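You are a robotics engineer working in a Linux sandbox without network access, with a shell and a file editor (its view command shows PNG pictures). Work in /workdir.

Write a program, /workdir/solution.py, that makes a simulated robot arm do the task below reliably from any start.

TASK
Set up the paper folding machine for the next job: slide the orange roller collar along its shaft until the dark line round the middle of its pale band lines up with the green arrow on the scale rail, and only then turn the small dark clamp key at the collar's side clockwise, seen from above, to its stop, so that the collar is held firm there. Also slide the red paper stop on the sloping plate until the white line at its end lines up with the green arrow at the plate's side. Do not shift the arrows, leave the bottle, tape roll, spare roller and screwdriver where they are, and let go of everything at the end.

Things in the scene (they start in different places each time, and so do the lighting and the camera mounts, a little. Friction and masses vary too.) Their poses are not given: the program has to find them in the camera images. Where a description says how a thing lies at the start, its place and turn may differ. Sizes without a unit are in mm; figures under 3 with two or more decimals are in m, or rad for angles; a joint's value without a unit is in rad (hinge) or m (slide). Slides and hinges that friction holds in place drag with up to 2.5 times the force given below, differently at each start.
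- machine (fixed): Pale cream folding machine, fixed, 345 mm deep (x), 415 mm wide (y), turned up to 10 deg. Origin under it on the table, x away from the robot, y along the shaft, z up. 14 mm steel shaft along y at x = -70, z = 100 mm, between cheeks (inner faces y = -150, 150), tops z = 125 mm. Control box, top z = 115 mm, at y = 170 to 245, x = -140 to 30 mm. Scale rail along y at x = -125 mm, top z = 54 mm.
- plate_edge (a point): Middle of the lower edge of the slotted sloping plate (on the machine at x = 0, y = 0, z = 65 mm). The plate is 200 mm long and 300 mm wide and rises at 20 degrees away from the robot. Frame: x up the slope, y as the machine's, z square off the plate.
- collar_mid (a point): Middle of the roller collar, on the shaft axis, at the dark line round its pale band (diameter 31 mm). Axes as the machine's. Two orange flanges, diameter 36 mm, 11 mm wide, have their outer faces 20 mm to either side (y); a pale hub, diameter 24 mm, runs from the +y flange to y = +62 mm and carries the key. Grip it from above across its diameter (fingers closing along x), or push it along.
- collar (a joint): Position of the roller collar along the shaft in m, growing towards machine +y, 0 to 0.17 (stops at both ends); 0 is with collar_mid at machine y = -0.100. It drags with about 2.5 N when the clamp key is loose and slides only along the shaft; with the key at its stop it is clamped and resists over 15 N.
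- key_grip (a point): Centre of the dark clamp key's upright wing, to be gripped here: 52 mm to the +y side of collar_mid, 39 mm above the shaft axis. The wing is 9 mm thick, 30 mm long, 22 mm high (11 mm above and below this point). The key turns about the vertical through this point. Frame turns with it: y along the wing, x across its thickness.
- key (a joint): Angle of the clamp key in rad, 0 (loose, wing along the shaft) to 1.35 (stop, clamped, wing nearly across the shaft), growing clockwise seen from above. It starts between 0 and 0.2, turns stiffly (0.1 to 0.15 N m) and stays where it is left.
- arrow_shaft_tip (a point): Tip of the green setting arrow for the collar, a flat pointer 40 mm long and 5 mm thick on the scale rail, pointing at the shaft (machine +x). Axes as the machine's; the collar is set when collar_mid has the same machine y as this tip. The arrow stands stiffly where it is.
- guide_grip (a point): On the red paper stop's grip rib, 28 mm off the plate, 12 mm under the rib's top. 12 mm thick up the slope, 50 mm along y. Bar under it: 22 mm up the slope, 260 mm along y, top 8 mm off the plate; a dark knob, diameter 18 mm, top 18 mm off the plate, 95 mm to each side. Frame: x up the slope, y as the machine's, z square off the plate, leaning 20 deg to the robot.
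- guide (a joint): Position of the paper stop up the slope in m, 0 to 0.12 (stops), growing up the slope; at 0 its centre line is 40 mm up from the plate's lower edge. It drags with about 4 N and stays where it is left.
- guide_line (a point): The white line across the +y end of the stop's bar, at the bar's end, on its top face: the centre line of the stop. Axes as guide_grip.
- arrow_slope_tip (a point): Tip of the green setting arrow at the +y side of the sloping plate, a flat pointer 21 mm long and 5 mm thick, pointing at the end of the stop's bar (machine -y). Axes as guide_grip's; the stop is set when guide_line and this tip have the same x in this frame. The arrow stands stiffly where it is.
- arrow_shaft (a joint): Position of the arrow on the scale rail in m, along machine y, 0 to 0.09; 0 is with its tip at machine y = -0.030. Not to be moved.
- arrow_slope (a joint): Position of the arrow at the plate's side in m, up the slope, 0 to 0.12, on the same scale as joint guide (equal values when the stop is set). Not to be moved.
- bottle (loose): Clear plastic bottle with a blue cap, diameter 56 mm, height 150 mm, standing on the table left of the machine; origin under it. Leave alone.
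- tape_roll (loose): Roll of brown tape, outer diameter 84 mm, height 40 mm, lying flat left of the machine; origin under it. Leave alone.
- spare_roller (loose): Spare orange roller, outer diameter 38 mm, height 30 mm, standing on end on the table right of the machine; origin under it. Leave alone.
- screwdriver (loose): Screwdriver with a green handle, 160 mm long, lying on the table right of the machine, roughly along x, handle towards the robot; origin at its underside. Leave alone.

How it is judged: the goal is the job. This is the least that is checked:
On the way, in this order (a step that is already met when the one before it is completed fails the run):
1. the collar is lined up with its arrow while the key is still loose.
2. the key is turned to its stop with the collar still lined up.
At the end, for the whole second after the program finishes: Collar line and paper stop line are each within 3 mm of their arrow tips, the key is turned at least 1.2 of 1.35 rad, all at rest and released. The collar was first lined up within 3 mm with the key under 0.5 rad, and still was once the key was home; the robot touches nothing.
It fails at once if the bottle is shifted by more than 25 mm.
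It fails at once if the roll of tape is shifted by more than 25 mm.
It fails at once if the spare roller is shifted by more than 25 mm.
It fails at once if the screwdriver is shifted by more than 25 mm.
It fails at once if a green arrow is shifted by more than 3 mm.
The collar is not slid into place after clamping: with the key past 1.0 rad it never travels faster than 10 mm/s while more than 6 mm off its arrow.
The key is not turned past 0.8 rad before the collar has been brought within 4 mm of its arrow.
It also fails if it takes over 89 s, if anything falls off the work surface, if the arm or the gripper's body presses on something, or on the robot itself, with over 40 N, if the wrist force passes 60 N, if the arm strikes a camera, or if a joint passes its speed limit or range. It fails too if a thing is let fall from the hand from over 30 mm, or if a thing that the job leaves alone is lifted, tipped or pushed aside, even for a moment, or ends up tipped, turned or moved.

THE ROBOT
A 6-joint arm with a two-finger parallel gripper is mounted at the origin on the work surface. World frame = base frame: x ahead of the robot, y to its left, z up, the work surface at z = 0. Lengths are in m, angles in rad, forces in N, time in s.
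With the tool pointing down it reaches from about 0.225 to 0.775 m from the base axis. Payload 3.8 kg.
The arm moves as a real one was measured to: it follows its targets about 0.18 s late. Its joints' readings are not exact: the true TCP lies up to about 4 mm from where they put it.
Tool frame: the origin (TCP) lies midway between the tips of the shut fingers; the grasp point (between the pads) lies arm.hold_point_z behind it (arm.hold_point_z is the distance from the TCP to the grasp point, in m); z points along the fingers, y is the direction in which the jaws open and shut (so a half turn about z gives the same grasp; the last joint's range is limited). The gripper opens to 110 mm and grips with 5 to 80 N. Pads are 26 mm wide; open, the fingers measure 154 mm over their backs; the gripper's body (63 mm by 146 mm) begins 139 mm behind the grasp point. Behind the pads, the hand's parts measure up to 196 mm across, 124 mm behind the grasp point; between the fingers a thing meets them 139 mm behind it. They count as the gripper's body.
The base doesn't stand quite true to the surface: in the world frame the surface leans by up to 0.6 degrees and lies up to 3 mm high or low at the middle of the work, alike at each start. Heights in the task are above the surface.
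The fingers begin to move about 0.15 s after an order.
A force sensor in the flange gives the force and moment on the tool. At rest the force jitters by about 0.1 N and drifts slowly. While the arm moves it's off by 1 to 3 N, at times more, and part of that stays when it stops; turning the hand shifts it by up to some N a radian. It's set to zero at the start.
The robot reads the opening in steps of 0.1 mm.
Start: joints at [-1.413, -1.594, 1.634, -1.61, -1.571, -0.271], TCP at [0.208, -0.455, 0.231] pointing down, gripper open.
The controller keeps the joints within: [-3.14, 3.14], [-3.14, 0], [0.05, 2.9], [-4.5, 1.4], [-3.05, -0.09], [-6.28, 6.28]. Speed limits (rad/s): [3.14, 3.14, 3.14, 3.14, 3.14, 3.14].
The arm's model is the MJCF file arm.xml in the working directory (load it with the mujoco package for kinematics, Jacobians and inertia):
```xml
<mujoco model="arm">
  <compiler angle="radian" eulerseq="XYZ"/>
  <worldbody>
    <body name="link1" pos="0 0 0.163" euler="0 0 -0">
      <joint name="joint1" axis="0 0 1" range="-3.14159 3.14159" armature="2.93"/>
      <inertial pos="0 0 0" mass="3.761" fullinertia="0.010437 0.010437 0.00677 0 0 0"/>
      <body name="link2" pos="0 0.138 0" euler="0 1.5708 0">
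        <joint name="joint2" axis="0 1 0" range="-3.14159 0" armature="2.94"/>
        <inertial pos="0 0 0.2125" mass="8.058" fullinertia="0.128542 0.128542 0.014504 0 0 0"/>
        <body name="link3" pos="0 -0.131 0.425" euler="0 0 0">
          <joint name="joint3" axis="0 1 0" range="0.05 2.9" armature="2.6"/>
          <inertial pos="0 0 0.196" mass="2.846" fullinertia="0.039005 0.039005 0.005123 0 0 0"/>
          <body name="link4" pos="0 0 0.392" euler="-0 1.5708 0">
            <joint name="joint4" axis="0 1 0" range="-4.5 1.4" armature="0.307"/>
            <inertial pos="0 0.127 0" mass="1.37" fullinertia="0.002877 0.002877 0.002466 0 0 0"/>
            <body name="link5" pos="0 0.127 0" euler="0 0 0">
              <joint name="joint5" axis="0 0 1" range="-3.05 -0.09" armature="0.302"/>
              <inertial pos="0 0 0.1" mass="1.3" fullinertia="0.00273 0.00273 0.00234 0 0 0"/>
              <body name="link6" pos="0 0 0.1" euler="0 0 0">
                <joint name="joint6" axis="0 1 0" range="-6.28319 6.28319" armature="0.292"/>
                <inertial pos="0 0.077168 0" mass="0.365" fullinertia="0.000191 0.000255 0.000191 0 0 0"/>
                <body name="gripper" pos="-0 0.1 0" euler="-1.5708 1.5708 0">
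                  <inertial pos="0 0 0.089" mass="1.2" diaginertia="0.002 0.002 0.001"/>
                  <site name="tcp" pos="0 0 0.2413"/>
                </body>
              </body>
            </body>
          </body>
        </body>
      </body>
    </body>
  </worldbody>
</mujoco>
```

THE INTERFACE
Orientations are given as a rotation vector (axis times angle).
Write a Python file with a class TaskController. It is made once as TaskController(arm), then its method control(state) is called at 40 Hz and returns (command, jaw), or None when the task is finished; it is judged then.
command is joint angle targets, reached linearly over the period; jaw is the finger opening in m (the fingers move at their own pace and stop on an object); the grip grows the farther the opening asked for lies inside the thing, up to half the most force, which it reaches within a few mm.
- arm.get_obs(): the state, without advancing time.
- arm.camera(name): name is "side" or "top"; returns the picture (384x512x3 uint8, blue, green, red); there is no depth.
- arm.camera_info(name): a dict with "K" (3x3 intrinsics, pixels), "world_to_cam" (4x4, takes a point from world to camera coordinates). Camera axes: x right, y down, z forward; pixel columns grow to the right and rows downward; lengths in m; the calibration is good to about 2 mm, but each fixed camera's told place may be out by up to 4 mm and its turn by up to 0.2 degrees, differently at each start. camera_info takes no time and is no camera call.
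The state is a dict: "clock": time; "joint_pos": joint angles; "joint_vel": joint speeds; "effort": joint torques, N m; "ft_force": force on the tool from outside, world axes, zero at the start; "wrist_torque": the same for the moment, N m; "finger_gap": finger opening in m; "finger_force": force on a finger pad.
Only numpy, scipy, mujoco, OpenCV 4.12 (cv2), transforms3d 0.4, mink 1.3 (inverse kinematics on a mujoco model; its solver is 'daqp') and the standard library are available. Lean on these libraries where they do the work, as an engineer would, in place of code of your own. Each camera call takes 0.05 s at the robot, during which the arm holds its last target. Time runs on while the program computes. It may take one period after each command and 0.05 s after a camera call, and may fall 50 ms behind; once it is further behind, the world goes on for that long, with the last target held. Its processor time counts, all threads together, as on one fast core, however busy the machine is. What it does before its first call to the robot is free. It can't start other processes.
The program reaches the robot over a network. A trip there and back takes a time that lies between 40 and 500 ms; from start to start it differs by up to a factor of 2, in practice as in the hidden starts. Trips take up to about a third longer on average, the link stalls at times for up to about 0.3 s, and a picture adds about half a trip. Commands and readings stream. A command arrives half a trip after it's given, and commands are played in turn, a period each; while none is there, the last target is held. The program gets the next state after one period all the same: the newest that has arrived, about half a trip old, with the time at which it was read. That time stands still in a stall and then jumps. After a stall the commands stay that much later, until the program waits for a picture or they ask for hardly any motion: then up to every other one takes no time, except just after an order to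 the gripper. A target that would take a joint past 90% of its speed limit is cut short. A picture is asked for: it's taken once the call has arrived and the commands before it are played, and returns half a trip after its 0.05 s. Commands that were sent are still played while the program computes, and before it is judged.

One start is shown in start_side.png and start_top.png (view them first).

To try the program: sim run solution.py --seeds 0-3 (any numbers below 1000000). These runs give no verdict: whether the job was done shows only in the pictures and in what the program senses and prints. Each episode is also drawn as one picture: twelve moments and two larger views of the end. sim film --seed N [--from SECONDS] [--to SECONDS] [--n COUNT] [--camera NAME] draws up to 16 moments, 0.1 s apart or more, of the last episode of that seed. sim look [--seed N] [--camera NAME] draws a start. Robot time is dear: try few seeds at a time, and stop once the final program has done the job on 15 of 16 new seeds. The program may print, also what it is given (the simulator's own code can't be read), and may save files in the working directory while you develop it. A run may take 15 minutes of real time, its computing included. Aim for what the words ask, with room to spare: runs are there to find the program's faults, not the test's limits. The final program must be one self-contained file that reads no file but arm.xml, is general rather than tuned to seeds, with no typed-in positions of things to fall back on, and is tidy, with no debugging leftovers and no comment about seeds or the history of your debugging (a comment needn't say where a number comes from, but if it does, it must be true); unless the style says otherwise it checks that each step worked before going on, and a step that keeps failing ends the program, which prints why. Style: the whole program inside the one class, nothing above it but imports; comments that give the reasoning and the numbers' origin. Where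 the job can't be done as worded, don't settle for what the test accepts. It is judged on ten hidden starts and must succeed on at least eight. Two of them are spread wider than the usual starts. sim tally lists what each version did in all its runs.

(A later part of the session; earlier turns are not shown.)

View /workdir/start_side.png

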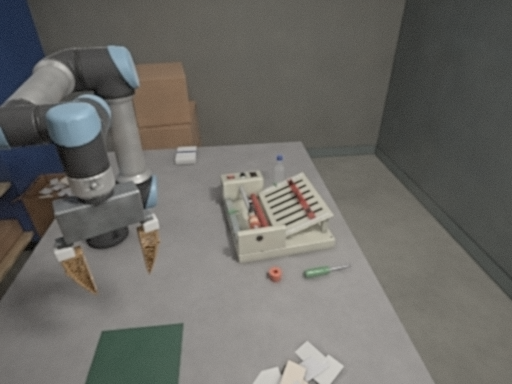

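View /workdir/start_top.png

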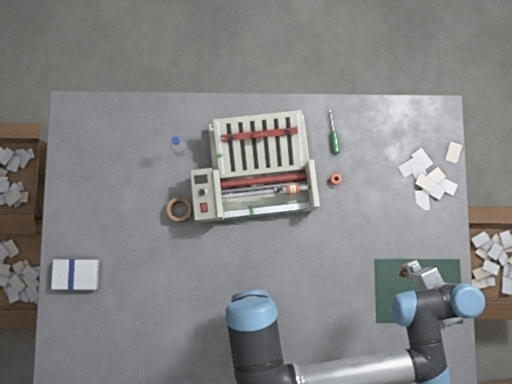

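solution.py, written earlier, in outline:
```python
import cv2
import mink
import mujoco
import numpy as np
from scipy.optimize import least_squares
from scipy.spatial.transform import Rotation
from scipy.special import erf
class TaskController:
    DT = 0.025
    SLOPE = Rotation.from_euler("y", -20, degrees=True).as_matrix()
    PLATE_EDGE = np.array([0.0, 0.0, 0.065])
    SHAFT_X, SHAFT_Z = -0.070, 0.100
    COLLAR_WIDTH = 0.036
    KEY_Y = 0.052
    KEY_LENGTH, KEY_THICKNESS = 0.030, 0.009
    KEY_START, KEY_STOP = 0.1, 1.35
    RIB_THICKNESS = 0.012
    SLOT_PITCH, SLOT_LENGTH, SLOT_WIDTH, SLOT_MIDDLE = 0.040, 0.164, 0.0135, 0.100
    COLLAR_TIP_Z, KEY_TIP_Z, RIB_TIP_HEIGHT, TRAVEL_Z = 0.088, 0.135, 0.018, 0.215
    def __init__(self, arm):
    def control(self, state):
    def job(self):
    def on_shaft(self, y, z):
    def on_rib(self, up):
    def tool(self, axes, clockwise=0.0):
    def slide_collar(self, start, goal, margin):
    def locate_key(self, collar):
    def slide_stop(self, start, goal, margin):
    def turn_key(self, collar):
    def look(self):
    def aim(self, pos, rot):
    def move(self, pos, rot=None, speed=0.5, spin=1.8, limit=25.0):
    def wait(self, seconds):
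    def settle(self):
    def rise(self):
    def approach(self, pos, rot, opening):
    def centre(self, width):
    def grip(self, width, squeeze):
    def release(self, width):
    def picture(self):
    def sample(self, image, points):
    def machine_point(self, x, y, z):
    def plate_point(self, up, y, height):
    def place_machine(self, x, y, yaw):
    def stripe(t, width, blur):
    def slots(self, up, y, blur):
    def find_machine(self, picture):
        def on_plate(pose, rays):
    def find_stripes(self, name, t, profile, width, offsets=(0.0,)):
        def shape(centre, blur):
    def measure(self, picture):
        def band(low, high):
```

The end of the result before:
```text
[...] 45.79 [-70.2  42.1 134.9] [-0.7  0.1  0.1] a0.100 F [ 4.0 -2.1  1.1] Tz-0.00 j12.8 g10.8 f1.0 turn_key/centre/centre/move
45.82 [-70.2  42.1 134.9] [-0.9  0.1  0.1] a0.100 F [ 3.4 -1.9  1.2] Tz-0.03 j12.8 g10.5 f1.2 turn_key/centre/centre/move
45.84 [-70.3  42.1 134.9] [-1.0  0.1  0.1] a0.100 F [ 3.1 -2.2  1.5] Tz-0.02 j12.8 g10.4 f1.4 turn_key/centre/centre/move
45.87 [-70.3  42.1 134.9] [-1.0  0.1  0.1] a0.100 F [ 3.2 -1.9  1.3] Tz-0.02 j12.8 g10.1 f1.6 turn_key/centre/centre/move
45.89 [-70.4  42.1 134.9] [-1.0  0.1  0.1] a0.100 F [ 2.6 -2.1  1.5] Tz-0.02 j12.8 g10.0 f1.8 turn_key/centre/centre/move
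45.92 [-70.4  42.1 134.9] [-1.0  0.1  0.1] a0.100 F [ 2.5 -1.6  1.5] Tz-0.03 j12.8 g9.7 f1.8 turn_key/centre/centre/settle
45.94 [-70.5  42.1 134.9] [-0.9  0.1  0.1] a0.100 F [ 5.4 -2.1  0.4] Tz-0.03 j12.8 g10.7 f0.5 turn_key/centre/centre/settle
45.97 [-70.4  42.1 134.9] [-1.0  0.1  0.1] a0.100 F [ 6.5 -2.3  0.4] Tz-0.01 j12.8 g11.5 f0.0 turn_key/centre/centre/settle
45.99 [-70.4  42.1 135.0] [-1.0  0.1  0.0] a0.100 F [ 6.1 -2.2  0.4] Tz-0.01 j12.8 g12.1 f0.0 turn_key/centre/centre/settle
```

```bash
cd /workdir; cat > tv2.py <<'E'
import pickle,glob,numpy as np,cv2
from solution import TaskController as T
from scipy.optimize import least_squares as ls
S=[]
for f in sorted(glob.glob('data/c_*.pkl')):
    d=pickle.load(open(f,'rb'));S.append((np.mean(d['top'],0).astype(np.float32),d['itop']['K'],d['itop']['world_to_cam']))
for f in sorted(glob.glob('data/r_*.pkl'))[:1]: S+=pickle.load(open(f,'rb'))['pics'][1:]
def dip(t,p,w):
    m=abs(t)<w;t=t[m];p=p[m]
    return ls(lambda z:z[2]*np.exp(-((t-z[0])/z[1])**2)+z[3]-p,[0,w/2,p[len(p)//2]-p[0],p[0]]).x[0]
rows=[];P=[]
for p,K,V in S:
    t=T(None);t.lens=K;t.view=V;t.find_machine(p);r=t.measure(p)
    L=cv2.cvtColor(p,cv2.COLOR_BGR2GRAY);d=np.arange(-30,30.01,.25);b=lambda a,c:np.arange(a,c,.001)[:,None]
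    pts=t.machine_point(-.07+b(-.008,.008),r['collar']+d/1e3,.1145)
    o=[dip(d,t.sample(L,pts).mean(0),3.5)]
    P.append(t.sample(p,pts).mean(0))
    o.append(dip(d,t.sample(L,t.machine_point(b(-.134,-.116),r['collar_arrow']+d/1e3,.059)).mean(0),10))
    o.append(dip(d,t.sample(L,t.plate_point(r['stop_arrow']+d/1e3,b(.137,.148),.005)).mean(0),10))
    o.append(dip(d,t.sample(L,t.plate_point(r['stop']+d/1e3,b(.118,.127),.008)).mean(0),5))
    y=np.arange(-.15,.15,.0005);q=t.sample(p[...,2]-p[...,1],t.plate_point(r['stop']+b(-.008,.008),y,.007)).mean(0)
    print(np.round(o,2), round(t.origin[1]+r['collar'],2))
    rows.append(o)
    y,x=np.meshgrid(np.arange(.04,-.04,-.0004),np.arange(.03,-.03,-.0004))
    if len(rows)==1: ims=[]
    ims.append(np.vstack([t.sample(p,t.machine_point(-.07+x,r['collar']+y,.113)),t.sample(p,t.machine_point(-.12+x,r['collar_arrow']+y,.058)),t.sample(p,t.plate_point(r['stop_arrow']+x,.14+y,.005)),t.sample(p,t.plate_point(r['stop']+x,.12+y,.008))]))
print(np.mean(rows,0),np.std(rows,0))
M=np.mean(P,0);print(np.c_[d,M,M[:,2]-M[:,1]][::8].round(0))
cv2.imwrite('pics/a.png',np.hstack([np.mean(ims[:8],0)]+ims[:5]+ims[-2:]).clip(0,255).astype(np.uint8))
E
python tv2.py
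```

View /workdir/pics/a.png

```text
[-0.69 -2.81  0.52 -0.8 ] 0.01
[-0.65 -4.43  0.07 -0.78] -0.19
[-0.74 -1.07  0.66 -0.18] -0.22
[-0.67 -2.58 -0.96 -0.77] -0.09
[-0.22 -0.39 -0.23 -0.7 ] -0.1
[-0.93 -2.32 -0.11  0.01] 0.05
[ 0.38 -0.04 -0.04 -0.31] -0.22
[-0.79 -0.12 -1.66 -1.41] -0.11
[-0.3  -1.17  0.87 -0.77] -0.14
[-0.15 -1.2   0.88 -0.77] -0.14
[-4.74671492e-01 -1.61460830e+00 -9.40712717e-05 -6.49452417e-01] [0.37872728 1.32814235 0.77408047 0.3789058 ]
[[-30. 150. 150. 154.   4.]
 [-28. 142. 143. 151.   8.]
 [-26. 130. 132. 146.  13.]
 [-24. 117. 121. 142.  21.]
 [-22. 108. 114. 142.  28.]
 [-20. 106. 115. 151.  36.]
 [-18. 109. 120. 163.  43.]
 [-16. 108. 121. 168.  47.]
 [-14. 107. 122. 170.  48.]
 [-12. 111. 128. 173.  45.]
 [-10. 129. 147. 187.  39.]
 [ -8. 156. 175. 207.  32.]
 [ -6. 174. 194. 219.  25.]
 [ -4. 176. 197. 216.  19.]
 [ -2. 164. 185. 199.  15.]
 [  0. 159. 180. 193.  13.]
 [  2. 171. 192. 206.  14.]
 [  4. 180. 201. 218.  17.]
 [  6. 176. 196. 219.  23.]
 [  8. 156. 175. 205.  30.]
 [ 10. 128. 147. 184.  37.]
 [ 12. 109. 127. 169.  42.]
 [ 14. 101. 118. 163.  45.]
 [ 16. 102. 117. 162.  44.]
 [ 18. 105. 119. 160.  41.]
 [ 20. 112. 124. 159.  35.]
 [ 22. 123. 134. 161.  27.]
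 [ 24. 135. 145. 164.  20.]
 [ 26. 145. 153. 167.  13.]
 [ 28. 150. 158. 166.   8.]
 [ 30. 151. 158. 162.   4.]]
```

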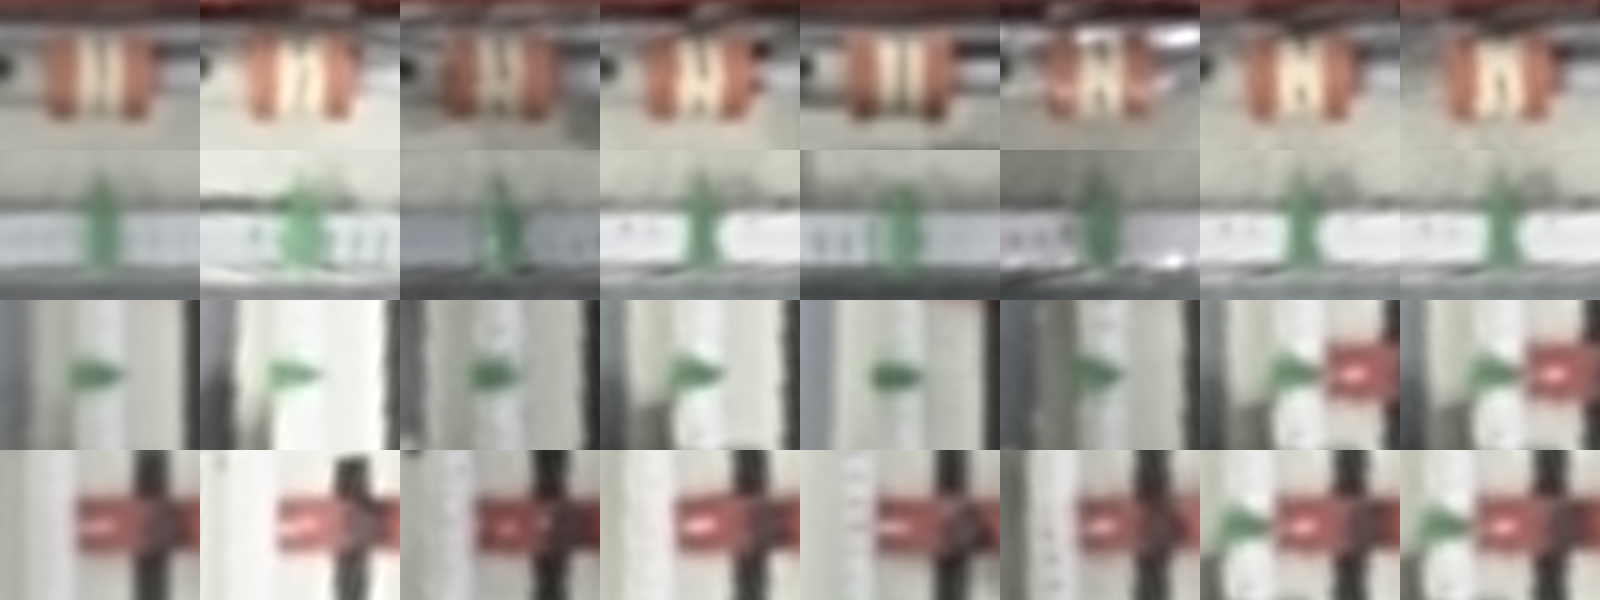

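```bash
cd /workdir; cat > solution.py <<'E'
import cv2
import mink
import mujoco
import numpy as np
from scipy.optimize import least_squares
from scipy.spatial.transform import Rotation
from scipy.special import erf


class TaskController:
    """Sets the folding machine's collar and paper stop, then clamps the collar.

    The top camera tells well how far a part is from its arrow, as both share the
    camera's error. Where a part is for the arm may be out by about a centimetre
    (camera place and turn, joint readings), so each part is found by touch before it
    is gripped, and is then moved by the distance seen. The key is turned only after
    a fresh picture shows the collar in line.

    The steps are generators that yield once per control period. Units: m, rad, N, s.
    """

    DT = 0.025

    # Dimensions from the task description, in the machine's frame.
    SLOPE = Rotation.from_euler("y", -20, degrees=True).as_matrix()
    PLATE_EDGE = np.array([0.0, 0.0, 0.065])
    SHAFT_X = -0.070
    COLLAR_WIDTH = 0.036
    KEY_Y, KEY_LENGTH, KEY_THICKNESS = 0.052, 0.030, 0.009
    KEY_START, KEY_STOP = 0.1, 1.35  # the key starts between 0 and 0.2
    RIB_THICKNESS = 0.012

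    # The plate's six slots, measured in top pictures; they are centred on the plate.
    SLOT_PITCH, SLOT_LENGTH, SLOT_WIDTH, SLOT_MIDDLE = 0.040, 0.164, 0.0135, 0.100

    # Fingertip heights, which allow for 8 mm of error either way.
    COLLAR_TIP_Z = 0.088  # 12 mm under the shaft's axis, so the pads span the diameter
    KEY_TIP_Z = 0.136  # the wing reaches from 128 to 150 mm
    RIB_TIP_HEIGHT = 0.020  # off the plate; the bar's top is at 8 mm, the rib's at 40 mm
    TRAVEL_Z = 0.215  # clear of the rib (160 mm at most), the key and the bottle (150 mm)

    # Of the 3 mm allowed, 1 mm is kept for the error of the picture's reading.
    GOOD, ENOUGH = 0.001, 0.002
    # Of the 89 s, the key and the last look need about 25 s, a correction up to 25 s.
    LAST_REFINEMENT, DEADLINE = 38.0, 88.0

    def __init__(self, arm):
        self.arm = arm
        model = mujoco.MjModel.from_xml_path("arm.xml")
        self.target = mink.Configuration(model)
        self.actual = mink.Configuration(model)
        self.tcp_task = mink.FrameTask("tcp", "site", position_cost=1.0, orientation_cost=0.3)
        self.limits = [mink.ConfigurationLimit(model)]
        self.state = None
        self.fresh = True  # False while the link stalls and the same reading comes again
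        self.jaw = 0.110
        self.offset = np.zeros(3)  # where the arm feels things less where the camera sees them
        self.key_angle = self.KEY_START
        self.steps = self.job()

    def control(self, state):
        self.fresh = self.state is None or state["clock"] > self.state["clock"]
        self.state = state
        try:
            if state["clock"] > self.DEADLINE:
                raise RuntimeError("out of time")
            next(self.steps)
        except StopIteration:
            return None
        except RuntimeError as reason:
            print(f"Giving up: {reason}.")
            return None
        return self.target.q, self.jaw

    # ---------------------------------------------------------------- the job

    def job(self):
        self.target.update(np.array(self.state["joint_pos"]))
        # In its start pose the arm hides none of the machine, so it goes there to look.
        self.pos, self.rot = self.home = self.tcp()
        picture = self.picture()
        self.find_machine(picture)
        # The arrows stay put, and are read best before the red stop is next to one.
        arrows = self.find_arrows(picture)
        parts = yield from self.line_up(self.find_parts(picture), arrows)
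        yield from self.insist("finding the key", self.find_key, parts[0])
        yield from self.insist("turning the key", self.turn_key, parts[0])
        errors = (yield from self.look()) - arrows
        if np.abs(errors).max() > self.ENOUGH:
            raise RuntimeError(f"the key is home, but {self.describe(errors)}")
        print(f"Done: the key is at its stop, {self.describe(errors)}.")

    @staticmethod
    def describe(errors):
        return f"the collar is {errors[0] * 1e3:+.1f} mm and the stop {errors[1] * 1e3:+.1f} mm from its arrow"

    def line_up(self, parts, arrows):
        """Slides and looks until both parts are at their arrows; returns where they are."""
        todo = np.abs(parts - arrows) > self.GOOD
        for _ in range(3):
            if todo[0]:
                yield from self.attempt("sliding the collar", self.slide_collar(parts[0], arrows[0]))
            if todo[1]:
                yield from self.attempt("sliding the stop", self.slide_stop(parts[1], arrows[1]))
            parts = yield from self.look()
            tolerance = self.GOOD if self.state["clock"] < self.LAST_REFINEMENT else self.ENOUGH
            todo = np.abs(parts - arrows) > tolerance
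            if not todo.any():
                return parts
        raise RuntimeError(f"after three tries {self.describe(parts - arrows)}")

    def attempt(self, name, step):
        """Runs a step; if it fails, lets go and backs off. Returns whether it worked."""
        try:
            yield from step
            return True
        except RuntimeError as reason:
            print(f"Trouble {name}: {reason}.")
        # Aiming at where the arm is takes the load off whatever it has met.
        self.pos, self.rot = self.tcp()
        self.jaw = min(self.state["finger_gap"] + 0.012, 0.110)
        self.aim(self.pos, self.rot)
        yield from self.wait(0.6)
        yield from self.rise()
        return False

    def insist(self, name, step, *args):
        for _ in range(2):
            if (yield from self.attempt(name, step(*args))):
                return
        raise RuntimeError(f"{name} failed twice")

    def slide_collar(self, start, goal):
        # 17 mm to spare on each side covers the camera's and the arm's errors together.
        yield from self.approach(self.on_shaft(start, self.COLLAR_TIP_Z), self.tool(self.axes),
                                 self.COLLAR_WIDTH + 0.034)
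        yield from self.centre(self.COLLAR_WIDTH)
        yield from self.grip(self.COLLAR_WIDTH, 0.003)
        yield from self.slide(self.axes[:, 1], goal - start)
        yield from self.release(self.COLLAR_WIDTH)

    def slide_stop(self, start, goal):
        # The collar has shown the error along x; that in height still counts on the slope.
        plate = self.axes @ self.SLOPE
        yield from self.approach(self.plate_point(start, 0.0, self.RIB_TIP_HEIGHT) + self.offset,
                                 self.tool(plate), self.RIB_THICKNESS + 0.022)
        shaft_offset = self.offset
        yield from self.centre(self.RIB_THICKNESS)
        self.offset = shaft_offset  # what is felt up here does not hold at the shaft
        yield from self.grip(self.RIB_THICKNESS, 0.002)
        yield from self.slide(plate[:, 0], goal - start)
        yield from self.release(self.RIB_THICKNESS)

    def find_key(self, collar):
        """Puts the hand's axis on the key's along the shaft by touching an end of the wing.

        A hand that turned about another point would drag the collar off its arrow. The
        touch is slow, so that it stays about as light as the collar's drag.
        """
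        yield from self.approach(self.on_shaft(collar + self.KEY_Y, self.KEY_TIP_Z),
                                 self.tool(self.axes, self.KEY_START + np.pi / 2), self.KEY_LENGTH + 0.030)
        yield from self.centre(self.KEY_LENGTH, rate=0.007)
        # Opened 12 mm beyond each end, the fingers can swing round the wing where they are.
        yield from self.release(self.KEY_LENGTH, clearance=0.012)
        yield from self.move(self.pos, self.tool(self.axes, self.key_angle))

    def turn_key(self, collar):
        opening = self.KEY_THICKNESS + 0.016
        place = self.on_shaft(collar + self.KEY_Y, self.KEY_TIP_Z)
        if np.linalg.norm(self.pos - place) > 0.001:
            yield from self.approach(place, self.tool(self.axes, self.key_angle), opening)
        self.jaw = opening
        yield from self.settle()
        yield from self.centre(self.KEY_THICKNESS)
        # The full 40 N on pads 26 mm wide holds about 1 N m; the key needs under 0.4 N m.
        yield from self.grip(self.KEY_THICKNESS, 0.004)
        yield from self.twist(self.KEY_STOP - 0.1, spin=0.9)
        sliding = self.state["wrist_torque"][2]
        # Pads and wrist give a little, so the hand has to go somewhat past the stop's angle.
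        for beyond in (0.04, 0.08, 0.12):
            yield from self.twist(self.KEY_STOP + beyond, spin=0.3)
            if self.state["wrist_torque"][2] - sliding > 0.15:
                break
        else:
            raise RuntimeError("the key's stop was not felt")
        # A wing that had jammed and lagged behind the hand would have prised the pads apart.
        if self.state["finger_gap"] > self.KEY_THICKNESS:
            raise RuntimeError("the key has not followed the hand")
        yield from self.release(self.KEY_THICKNESS)

    def twist(self, angle, spin):
        yield from self.move(self.pos, self.tool(self.axes, angle), spin=spin, limit=40.0)
        yield from self.settle()
        self.key_angle = min(angle, self.KEY_STOP)

    def look(self):
        yield from self.rise()
        yield from self.move(*self.home)
        return self.find_parts(self.picture())

    def on_shaft(self, y, z):
        return self.machine_point(self.SHAFT_X, y, z) + self.offset

    def tool(self, axes, clockwise=0.0):
        """Tool pointing down the z of the axes with its jaws along their x, then turned."""
        # Of the two equal grasps, take the one nearer to the start pose.
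        sign = np.sign(self.home[1][:, 1] @ self.axes[:, 0])
        turned = axes @ Rotation.from_euler("z", -clockwise).as_matrix()
        return turned @ np.array([[0, sign, 0], [sign, 0, 0], [0, 0, -1]])

    # ---------------------------------------------------------------- arm and hand

    def tcp(self):
        """Position and axes of the tool according to the joints' readings."""
        self.actual.update(np.array(self.state["joint_pos"]))
        pose = self.actual.get_transform_frame_to_world("tcp", "site").as_matrix()
        return pose[:3, 3], pose[:3, :3]

    def aim(self, pos, rot):
        self.tcp_task.set_target(mink.SE3.from_rotation_and_translation(mink.SO3.from_matrix(rot), pos))
        for _ in range(2):
            velocity = mink.solve_ik(self.target, [self.tcp_task], self.DT, "daqp",
                                     damping=1e-8, limits=self.limits)
            self.target.integrate_inplace(velocity, self.DT)
        self.pos, self.rot = pos, rot

    def move(self, pos, rot=None, speed=0.45, spin=1.5, limit=np.inf):
        """Straight move, eased in and out, that stops if the force changes by more than limit."""
        start, start_rot = self.pos, self.rot
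        turn = Rotation.from_matrix((start_rot if rot is None else rot) @ start_rot.T).as_rotvec()
        distance = np.linalg.norm(pos - start)
        # A half cosine peaks at pi/2 times its mean speed; the root keeps it under 1.5 m/s^2.
        duration = max(np.pi / 2 * max(distance / speed, np.linalg.norm(turn) / spin),
                       np.pi * np.sqrt(distance / 3.0), 0.2)
        count = int(np.ceil(duration / self.DT))
        rest = np.array(self.state["ft_force"])
        for share in (1 - np.cos(np.pi * np.arange(1, count + 1) / count)) / 2:
            if np.linalg.norm(self.state["ft_force"] - rest) > limit:
                raise RuntimeError("the hand met an unexpected force")
            self.aim(start + share * (pos - start), Rotation.from_rotvec(share * turn).as_matrix() @ start_rot)
            yield

    def wait(self, seconds):
        """Waits for that many seconds of new readings; returns their mean force."""
        forces = []
        while len(forces) < round(seconds / self.DT):
            yield
            if self.fresh:
                forces.append(self.state["ft_force"])
        return np.mean(forces, axis=0)

    def settle(self):
        """Waits out the lag of the arm and the link, then until the arm stands at its target."""
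        yield from self.wait(0.35)
        for _ in range(120):
            if (np.abs(self.state["joint_pos"] - self.target.q).max() < 0.02
                    and np.abs(self.state["joint_vel"]).max() < 0.008):
                return
            yield
        raise RuntimeError("the arm did not come to rest at its target")

    def above(self, pos, rot):
        """The point at travel height straight behind a tool pose."""
        return pos + rot[:, 2] * (self.TRAVEL_Z - pos[2]) / rot[2, 2]

    def rise(self):
        if self.pos[2] < self.TRAVEL_Z - 0.001:
            yield from self.move(self.above(self.pos, self.rot), speed=0.3)

    def approach(self, pos, rot, opening):
        yield from self.rise()
        self.jaw = opening
        yield from self.move(self.above(pos, rot), rot)
        # The last 35 mm, where the fingers could meet something, go slowly and by feel.
        yield from self.move(pos - 0.035 * rot[:, 2], speed=0.25)
        yield from self.settle()
        yield from self.move(pos, speed=0.05, limit=8.0)
        yield from self.settle()

    def centre(self, width, rate=0.011):
        """Centres the hand, along the jaws, on a part of known width.

        The fingers close until one pad touches: the part is off centre by half of the
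        gap that is left, and the wrist force tells to which side. The arm stands still
        meanwhile, as its force sensor is only good at rest.
        """
        across = self.rot[:, 1]
        rest = yield from self.wait(0.15)
        while self.state["finger_force"] < 0.12:
            if self.state["finger_gap"] < width - 0.003:
                raise RuntimeError("there is nothing between the fingers")
            if self.fresh:
                self.jaw = max(self.jaw - rate * self.DT, 0.0)
            yield
        gap = self.state["finger_gap"]
        self.jaw = gap + 0.001
        # The orders already under way press on for a moment, which gives a clear force.
        push = (yield from self.wait(0.25)) - rest
        shift = across * np.sign(push @ across) * max(gap - width, 0.0) / 2
        self.offset = self.offset + shift
        yield from self.move(self.pos + shift, speed=0.04)
        yield from self.settle()

    def grip(self, width, squeeze):
        while self.jaw > width - squeeze:
            self.jaw = max(width - squeeze, self.jaw - 0.03 * self.DT)
            yield
        yield from self.wait(0.5)
        # Two pads at 5 N hold the largest drag, 10 N, with friction or head on.
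        for _ in range(40):
            if self.state["finger_force"] > 5.0 and self.state["finger_gap"] < width + 0.001:
                return
            yield
        raise RuntimeError("the grip is not firm")

    def slide(self, direction, distance):
        goal = self.pos + direction * distance
        yield from self.move(goal, speed=0.08, limit=35.0)
        # The drag holds the arm back by about 0.1 mm per N, as its joints show. The pads
        # give a little as well, which they do not show; hence the factor.
        for _ in range(2):
            yield from self.settle()
            lag = (self.pos - self.tcp()[0]) @ direction
            trimmed = goal + 1.3 * lag * direction
            if np.linalg.norm(trimmed - self.pos) < 0.0002:
                return
            yield from self.move(trimmed)
        yield from self.settle()

    def release(self, width, clearance=0.008):
        self.jaw = width + 2 * clearance
        for _ in range(80):
            yield
            if self.state["finger_gap"] > self.jaw - 0.003:
                return
        raise RuntimeError("the fingers did not open")

    # ---------------------------------------------------------------- vision

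    def picture(self):
        """Mean of three top pictures, to lessen the noise."""
        info = self.arm.camera_info("top")
        self.lens, self.view = np.array(info["K"]), np.array(info["world_to_cam"])
        return np.mean([self.arm.camera("top") for _ in range(3)], axis=0).astype(np.float32)

    def sample(self, image, points):
        """The image's values at a grid of world points."""
        pixel = (points @ self.view[:3, :3].T + self.view[:3, 3]) @ self.lens.T
        return cv2.remap(image, (pixel[..., :2] / pixel[..., 2:]).astype(np.float32), None, cv2.INTER_CUBIC)

    def place_machine(self, x, y, yaw):
        self.origin = np.array([x, y, 0.0])
        self.axes = Rotation.from_euler("z", yaw).as_matrix()

    def machine_point(self, x, y, z):
        return np.stack(np.broadcast_arrays(x, y, z), axis=-1) @ self.axes.T + self.origin

    def plate_point(self, up, y, height):
        local = np.stack(np.broadcast_arrays(up, y, height), axis=-1) @ self.SLOPE.T + self.PLATE_EDGE
        return local @ self.axes.T + self.origin

    @staticmethod
    def stripe(t, width, blur):
        """Profile of a blurred stripe centred on t = 0."""
        return (erf((t + width / 2) / blur) - erf((t - width / 2) / blur)) / 2

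    def slots(self, up, y, blur):
        across = sum(self.stripe(y - k * self.SLOT_PITCH, self.SLOT_WIDTH, blur) for k in np.arange(-2.5, 3))
        return across * self.stripe(up - self.SLOT_MIDDLE, self.SLOT_LENGTH, blur)

    def find_machine(self, picture):
        """Fits the machine's place and turn to the dark slots of its plate."""
        # Darkness relative to the surroundings does not depend on light and shade.
        green = picture[..., 1]
        dark = 1 - green / np.maximum(cv2.morphologyEx(green, cv2.MORPH_CLOSE, np.ones((9, 9))), 1)

        # Coarse: match the slots, at each turn, in a plan of the table ahead of the robot.
        step = 0.004
        middle = self.PLATE_EDGE + self.SLOPE[:, 0] * self.SLOT_MIDDLE
        xs, ys = np.meshgrid(np.arange(0.3, 1.0, step), np.arange(-0.5, 0.5, step), indexing="ij")
        plan = self.sample(dark, np.stack([xs, ys, np.full_like(xs, middle[2])], axis=-1))
        dx, dy = np.mgrid[-28:29, -35:36] * step
        matches = []
        for yaw in np.radians(np.arange(-20, 21, 2)):
            c, s = np.cos(yaw), np.sin(yaw)
            pattern = self.slots((c * dx + s * dy) / self.SLOPE[0, 0] + self.SLOT_MIDDLE, c * dy - s * dx, step)
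            _, score, _, (col, row) = cv2.minMaxLoc(
                cv2.matchTemplate(plan, pattern.astype(np.float32), cv2.TM_CCOEFF_NORMED))
            matches.append((score, xs[row, col] - dx.min() - c * middle[0],
                            ys[row, col] - dy.min() - s * middle[0], yaw))
        score, *pose = max(matches)
        if score < 0.6:  # the plate scores about 0.8, as the stop hides part of it
            raise RuntimeError("the slotted plate is not in the top picture")

        # Fine: fit pose, blur and contrast to the plate's pixels, leaving out the red stop.
        camera = np.linalg.inv(self.view)
        rows, cols = np.indices(green.shape)
        rays = np.stack([cols, rows, np.ones_like(cols)], axis=-1) @ (camera[:3, :3] @ np.linalg.inv(self.lens)).T

        def on_plate(pose, rays):
            self.place_machine(*pose)
            plate = self.axes @ self.SLOPE
            eye, rays = (camera[:3, 3] - self.plate_point(0, 0, 0)) @ plate, rays @ plate
            hit = eye - rays * eye[2] / rays[..., 2:]
            return hit[..., 0], hit[..., 1]

        red = picture[..., 2] - green > 0.06 * picture.sum(axis=2)
        up, y = on_plate(pose, rays)
        use = (np.abs(up - self.SLOT_MIDDLE) < 0.092) & (np.abs(y) < 0.12)
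        use &= cv2.dilate(red.astype(np.uint8), np.ones((5, 5))) == 0
        rays, dark = rays[use], dark[use]
        fit = least_squares(lambda p: p[4] * self.slots(*on_plate(p[:3], rays), p[3]) + p[5] - dark,
                            [*pose, 0.003, 0.7, 0.0], x_scale="jac", loss="soft_l1", f_scale=0.05)
        self.place_machine(*fit.x[:3])

    def find_stripes(self, name, colour, points, t, width, offsets=(0.0,)):
        """Where along t coloured stripes cross a strip of points (one column per t).

        A pixel covers 3.3 mm, so a blurred profile is fitted to get a fraction of one.
        """
        def shape(centre, blur):
            return sum(self.stripe(t - centre - offset, width, blur) for offset in offsets)

        profile = self.sample(colour, points).mean(axis=0)
        guess = t[np.argmax(shape(t[:, None], 0.004) @ (profile - np.median(profile)))]
        near = np.abs(t - guess) < max(offsets) + width / 2 + 0.012
        centre, _, strength, _ = least_squares(
            lambda p: (p[2] * shape(p[0], p[1]) + p[3] - profile)[near],
            [guess, 0.008, np.ptp(profile), 0.0], x_scale="jac").x
        if strength < 12 or abs(centre - guess) > 0.005:  # real ones measure 30 levels or more
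            raise RuntimeError(f"the {name} cannot be seen")
        return centre

    @staticmethod
    def strip(low, high):
        return np.arange(low, high, 0.001)[:, None]

    def find_arrows(self, picture):
        """Machine y of the collar's arrow, and the stop's arrow's distance up the plate."""
        # Green less red is near zero on cream, white and steel, in light or in shade.
        green = picture[..., 1] - picture[..., 2]
        y, up = np.arange(-0.060, 0.090, 0.0005), np.arange(0.015, 0.185, 0.0005)
        rail = self.machine_point(self.strip(-0.138, -0.104), y, 0.057)
        side = self.plate_point(up, self.strip(0.137, 0.153), 0.004)
        return np.array([self.find_stripes("collar's arrow", green, rail, y, 0.008),
                         self.find_stripes("stop's arrow", green, side, up, 0.008)])

    def find_parts(self, picture):
        """Machine y of the collar's line, and the stop's line's distance up the plate."""
        # The lines are finer than a pixel, but lie midway across parts that are easy to see.
        red = picture[..., 2] - picture[..., 1]
        y, up = np.arange(-0.140, 0.110, 0.0005), np.arange(0.015, 0.185, 0.0005)
        # The flanges' visible tops are about 13 mm above the shaft's axis.
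        shaft = self.machine_point(self.SHAFT_X + self.strip(-0.012, 0.012), y, 0.113)
        # The bar is plain between the rib and the +y knob; its outline centres on half its height.
        bar = self.plate_point(up, self.strip(0.035, 0.085), 0.004)
        return np.array([self.find_stripes("collar", red, shaft, y, 0.011, (-0.0145, 0.0145)),
                         self.find_stripes("paper stop", red, bar, up, 0.022)])
E
cat > devtail.py <<'E'


import pickle, time, sys
_Base = TaskController
class TaskController(_Base):
    def __init__(s, arm):
        super().__init__(arm); s.log=[]; s.pics=[]
    def picture(s):
        p=super().picture(); s.pics.append((p,s.lens,s.view)); return p
    def find_parts(s,p):
        r=super().find_parts(p); print('%.1f'%s.state['clock'],(r*1e3).round(1),'err',((r-s.arr)*1e3).round(2)); return r
    def find_arrows(s,p):
        s.arr=super().find_arrows(p); print('machine',s.origin.round(3),round(s.axes[1,0],3)); return s.arr
    def centre(s,*a,**k):
        o=s.offset
        yield from super().centre(*a,**k); print('%.1f centre'%s.state['clock'],a,((s.offset-o)@s.axes*1e3).round(2))
    def release(s,*a,**k):
        print('   release f=%.1f gap=%.1f defl'%(s.state['finger_force'],s.state['finger_gap']*1e3),((s.pos-s.tcp()[0])@s.axes*1e3).round(2),'Tz %.2f'%s.state['wrist_torque'][2])
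        yield from super().release(*a,**k)
    def control(s,st):
        try: r=super().control(st)
        except Exception as e:
            import traceback; print(traceback.format_exc()); r=None
        g=s.steps; n=[]
        while g is not None and hasattr(g,'gi_code'): n.append(g.gi_code.co_name); g=g.gi_yieldfrom
        s.log.append(dict(st,q=s.target.q,jaw=s.jaw,pos=s.pos,rot=s.rot,ph='/'.join(n)))
        if r is None:
            f='/workdir/data/r_%d.pkl'%time.time_ns(); print(f)
            pickle.dump(dict(log=s.log,pics=s.pics,axes=s.axes,origin=s.origin),open(f,'wb'))
        return r
E
cat solution.py devtail.py > dev.py; sim run dev.py --seeds 1-4
```

```text
seed 1: ran (48.23 s, 0.12 s of it while the program computed)
  peaks (forces smoothed over 0.04 s; joint_speed as a share of its limit): {'wrist_N': 11.87, 'joint_speed': 0.8}
  printed:
    machine [0.549 0.079 0.   ] 0.149
    0.0 [-65.1 154.1] err [-67.58  65.72]
    8.6 centre (0.036,) [ 3.71  0.   -0.  ]
       release f=13.7 gap=33.3 defl [ 0.17  0.95 -0.36] Tz 0.10
    19.1 centre (0.012,) [0. 0. 0.]
       release f=18.3 gap=10.4 defl [-0.48  0.26 -0.29] Tz -0.15
    25.2 [ 2.2 88.2] err [-0.32 -0.18]
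    33.9 centre (0.03,) [-0.67 -6.68  0.  ]
       release f=0.0 gap=44.4 defl [-0.02 -0.23  0.  ] Tz 0.02
    39.0 centre (0.009,) [ 0.09 -0.01  0.  ]
       release f=40.0 gap=6.9 defl [-0.18  0.16 -0.11] Tz 0.54
    46.4 [ 2.2 88.2] err [-0.26 -0.2 ]
    Done: the key is at its stop, the collar is -0.3 mm and the stop -0.2 mm from its arrow.
    /workdir/data/r_1799214862486253047.pkl
seed 2: ran (49.73 s, 0.1 s of it while the program computed)
  peaks (forces smoothed over 0.04 s; joint_speed as a share of its limit): {'wrist_N': 15.9, 'joint_speed': 0.75}
  printed:
    machine [ 0.548 -0.104  0.   ] -0.142
    0.0 [-81.6 147.2] err [-102.17   84.27]
    8.1 centre (0.036,) [-4.06  0.    0.  ]
       release f=11.2 gap=33.3 defl [ 0.71  0.53 -0.16] Tz -0.05
    19.0 centre (0.012,) [-1.25 -0.   -0.45]
       release f=17.5 gap=10.4 defl [-0.83  0.3  -0.65] Tz -0.25
    25.0 [20.2 62.7] err [-0.31 -0.18]
    35.6 centre (0.03,) [ 0.08  0.82 -0.  ]
       release f=0.0 gap=32.6 defl [0.   0.05 0.  ] Tz -0.07
    40.4 centre (0.009,) [-2.07  0.21  0.  ]
       release f=40.2 gap=6.7 defl [-0.63  0.2  -0.25] Tz 0.47
    47.9 [20.2 62.7] err [-0.29 -0.17]
    Done: the key is at its stop, the collar is -0.3 mm and the stop -0.2 mm from its arrow.
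    /workdir/data/r_1799214865386836566.pkl
seed 3: ran (51.12 s, 0.09 s of it while the program computed)
  peaks (forces smoothed over 0.04 s; joint_speed as a share of its limit): {'wrist_N': 18.28, 'joint_speed': 0.81}
  printed:
    machine [0.588 0.002 0.   ] 0.026
    0.0 [-95.2 131. ] err [-153.24   44.7 ]
    9.2 centre (0.036,) [ 0.84 -0.   -0.  ]
       release f=12.6 gap=33.3 defl [ 0.51  0.75 -0.44] Tz -0.08
    21.3 centre (0.012,) [-0.48 -0.   -0.17]
       release f=18.2 gap=10.4 defl [-0.83  0.11 -0.52] Tz -0.12
    27.0 [57.6 86.3] err [-0.47  0.05]
    36.4 centre (0.03,) [ 0.57  5.73 -0.  ]
       release f=0.0 gap=42.5 defl [0.03 0.22 0.01] Tz -0.03
    41.4 centre (0.009,) [-1.72  0.17 -0.  ]
       release f=40.0 gap=6.9 defl [-0.07  0.01 -0.11] Tz 0.39
    49.0 [57.6 86.3] err [-0.44  0.04]
    Done: the key is at its stop, the collar is -0.4 mm and the stop +0.0 mm from its arrow.
    /workdir/data/r_1799214863303535178.pkl
seed 4: ran (49.13 s)
  peaks (forces smoothed over 0.04 s; joint_speed as a share of its limit): {'wrist_N': 18.08, 'joint_speed': 0.8}
  printed:
    machine [ 0.549 -0.033  0.   ] -0.148
    0.0 [-67.3 124.3] err [-122.41   54.53]
    8.0 centre (0.036,) [ 5.56 -0.    0.  ]
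       release f=11.3 gap=33.3 defl [ 0.76  0.54 -0.17] Tz -0.09
    19.7 centre (0.012,) [-0.28  0.   -0.1 ]
       release f=17.5 gap=10.4 defl [-0.78  0.34 -0.56] Tz -0.17
    25.3 [54.3 69.7] err [-0.77 -0.05]
    34.9 centre (0.03,) [ 0.42  4.23 -0.  ]
       release f=0.0 gap=39.5 defl [0.03 0.25 0.01] Tz -0.07
    39.7 centre (0.009,) [-2.2   0.22  0.  ]
       release f=40.1 gap=6.9 defl [-0.18  0.05 -0.13] Tz 0.49
    47.2 [54.4 69.7] err [-0.75 -0.03]
    Done: the key is at its stop, the collar is -0.8 mm and the stop -0.0 mm from its arrow.
    /workdir/data/r_1799214863468639729.pkl
seed 1 drawn, picture: /workdir/pics/film_13_1.png
seed 2 drawn, picture: /workdir/pics/film_13_2.png
seed 3 drawn, picture: /workdir/pics/film_13_3.png
seed 4 drawn, picture: /workdir/pics/film_13_4.png
4 run
```

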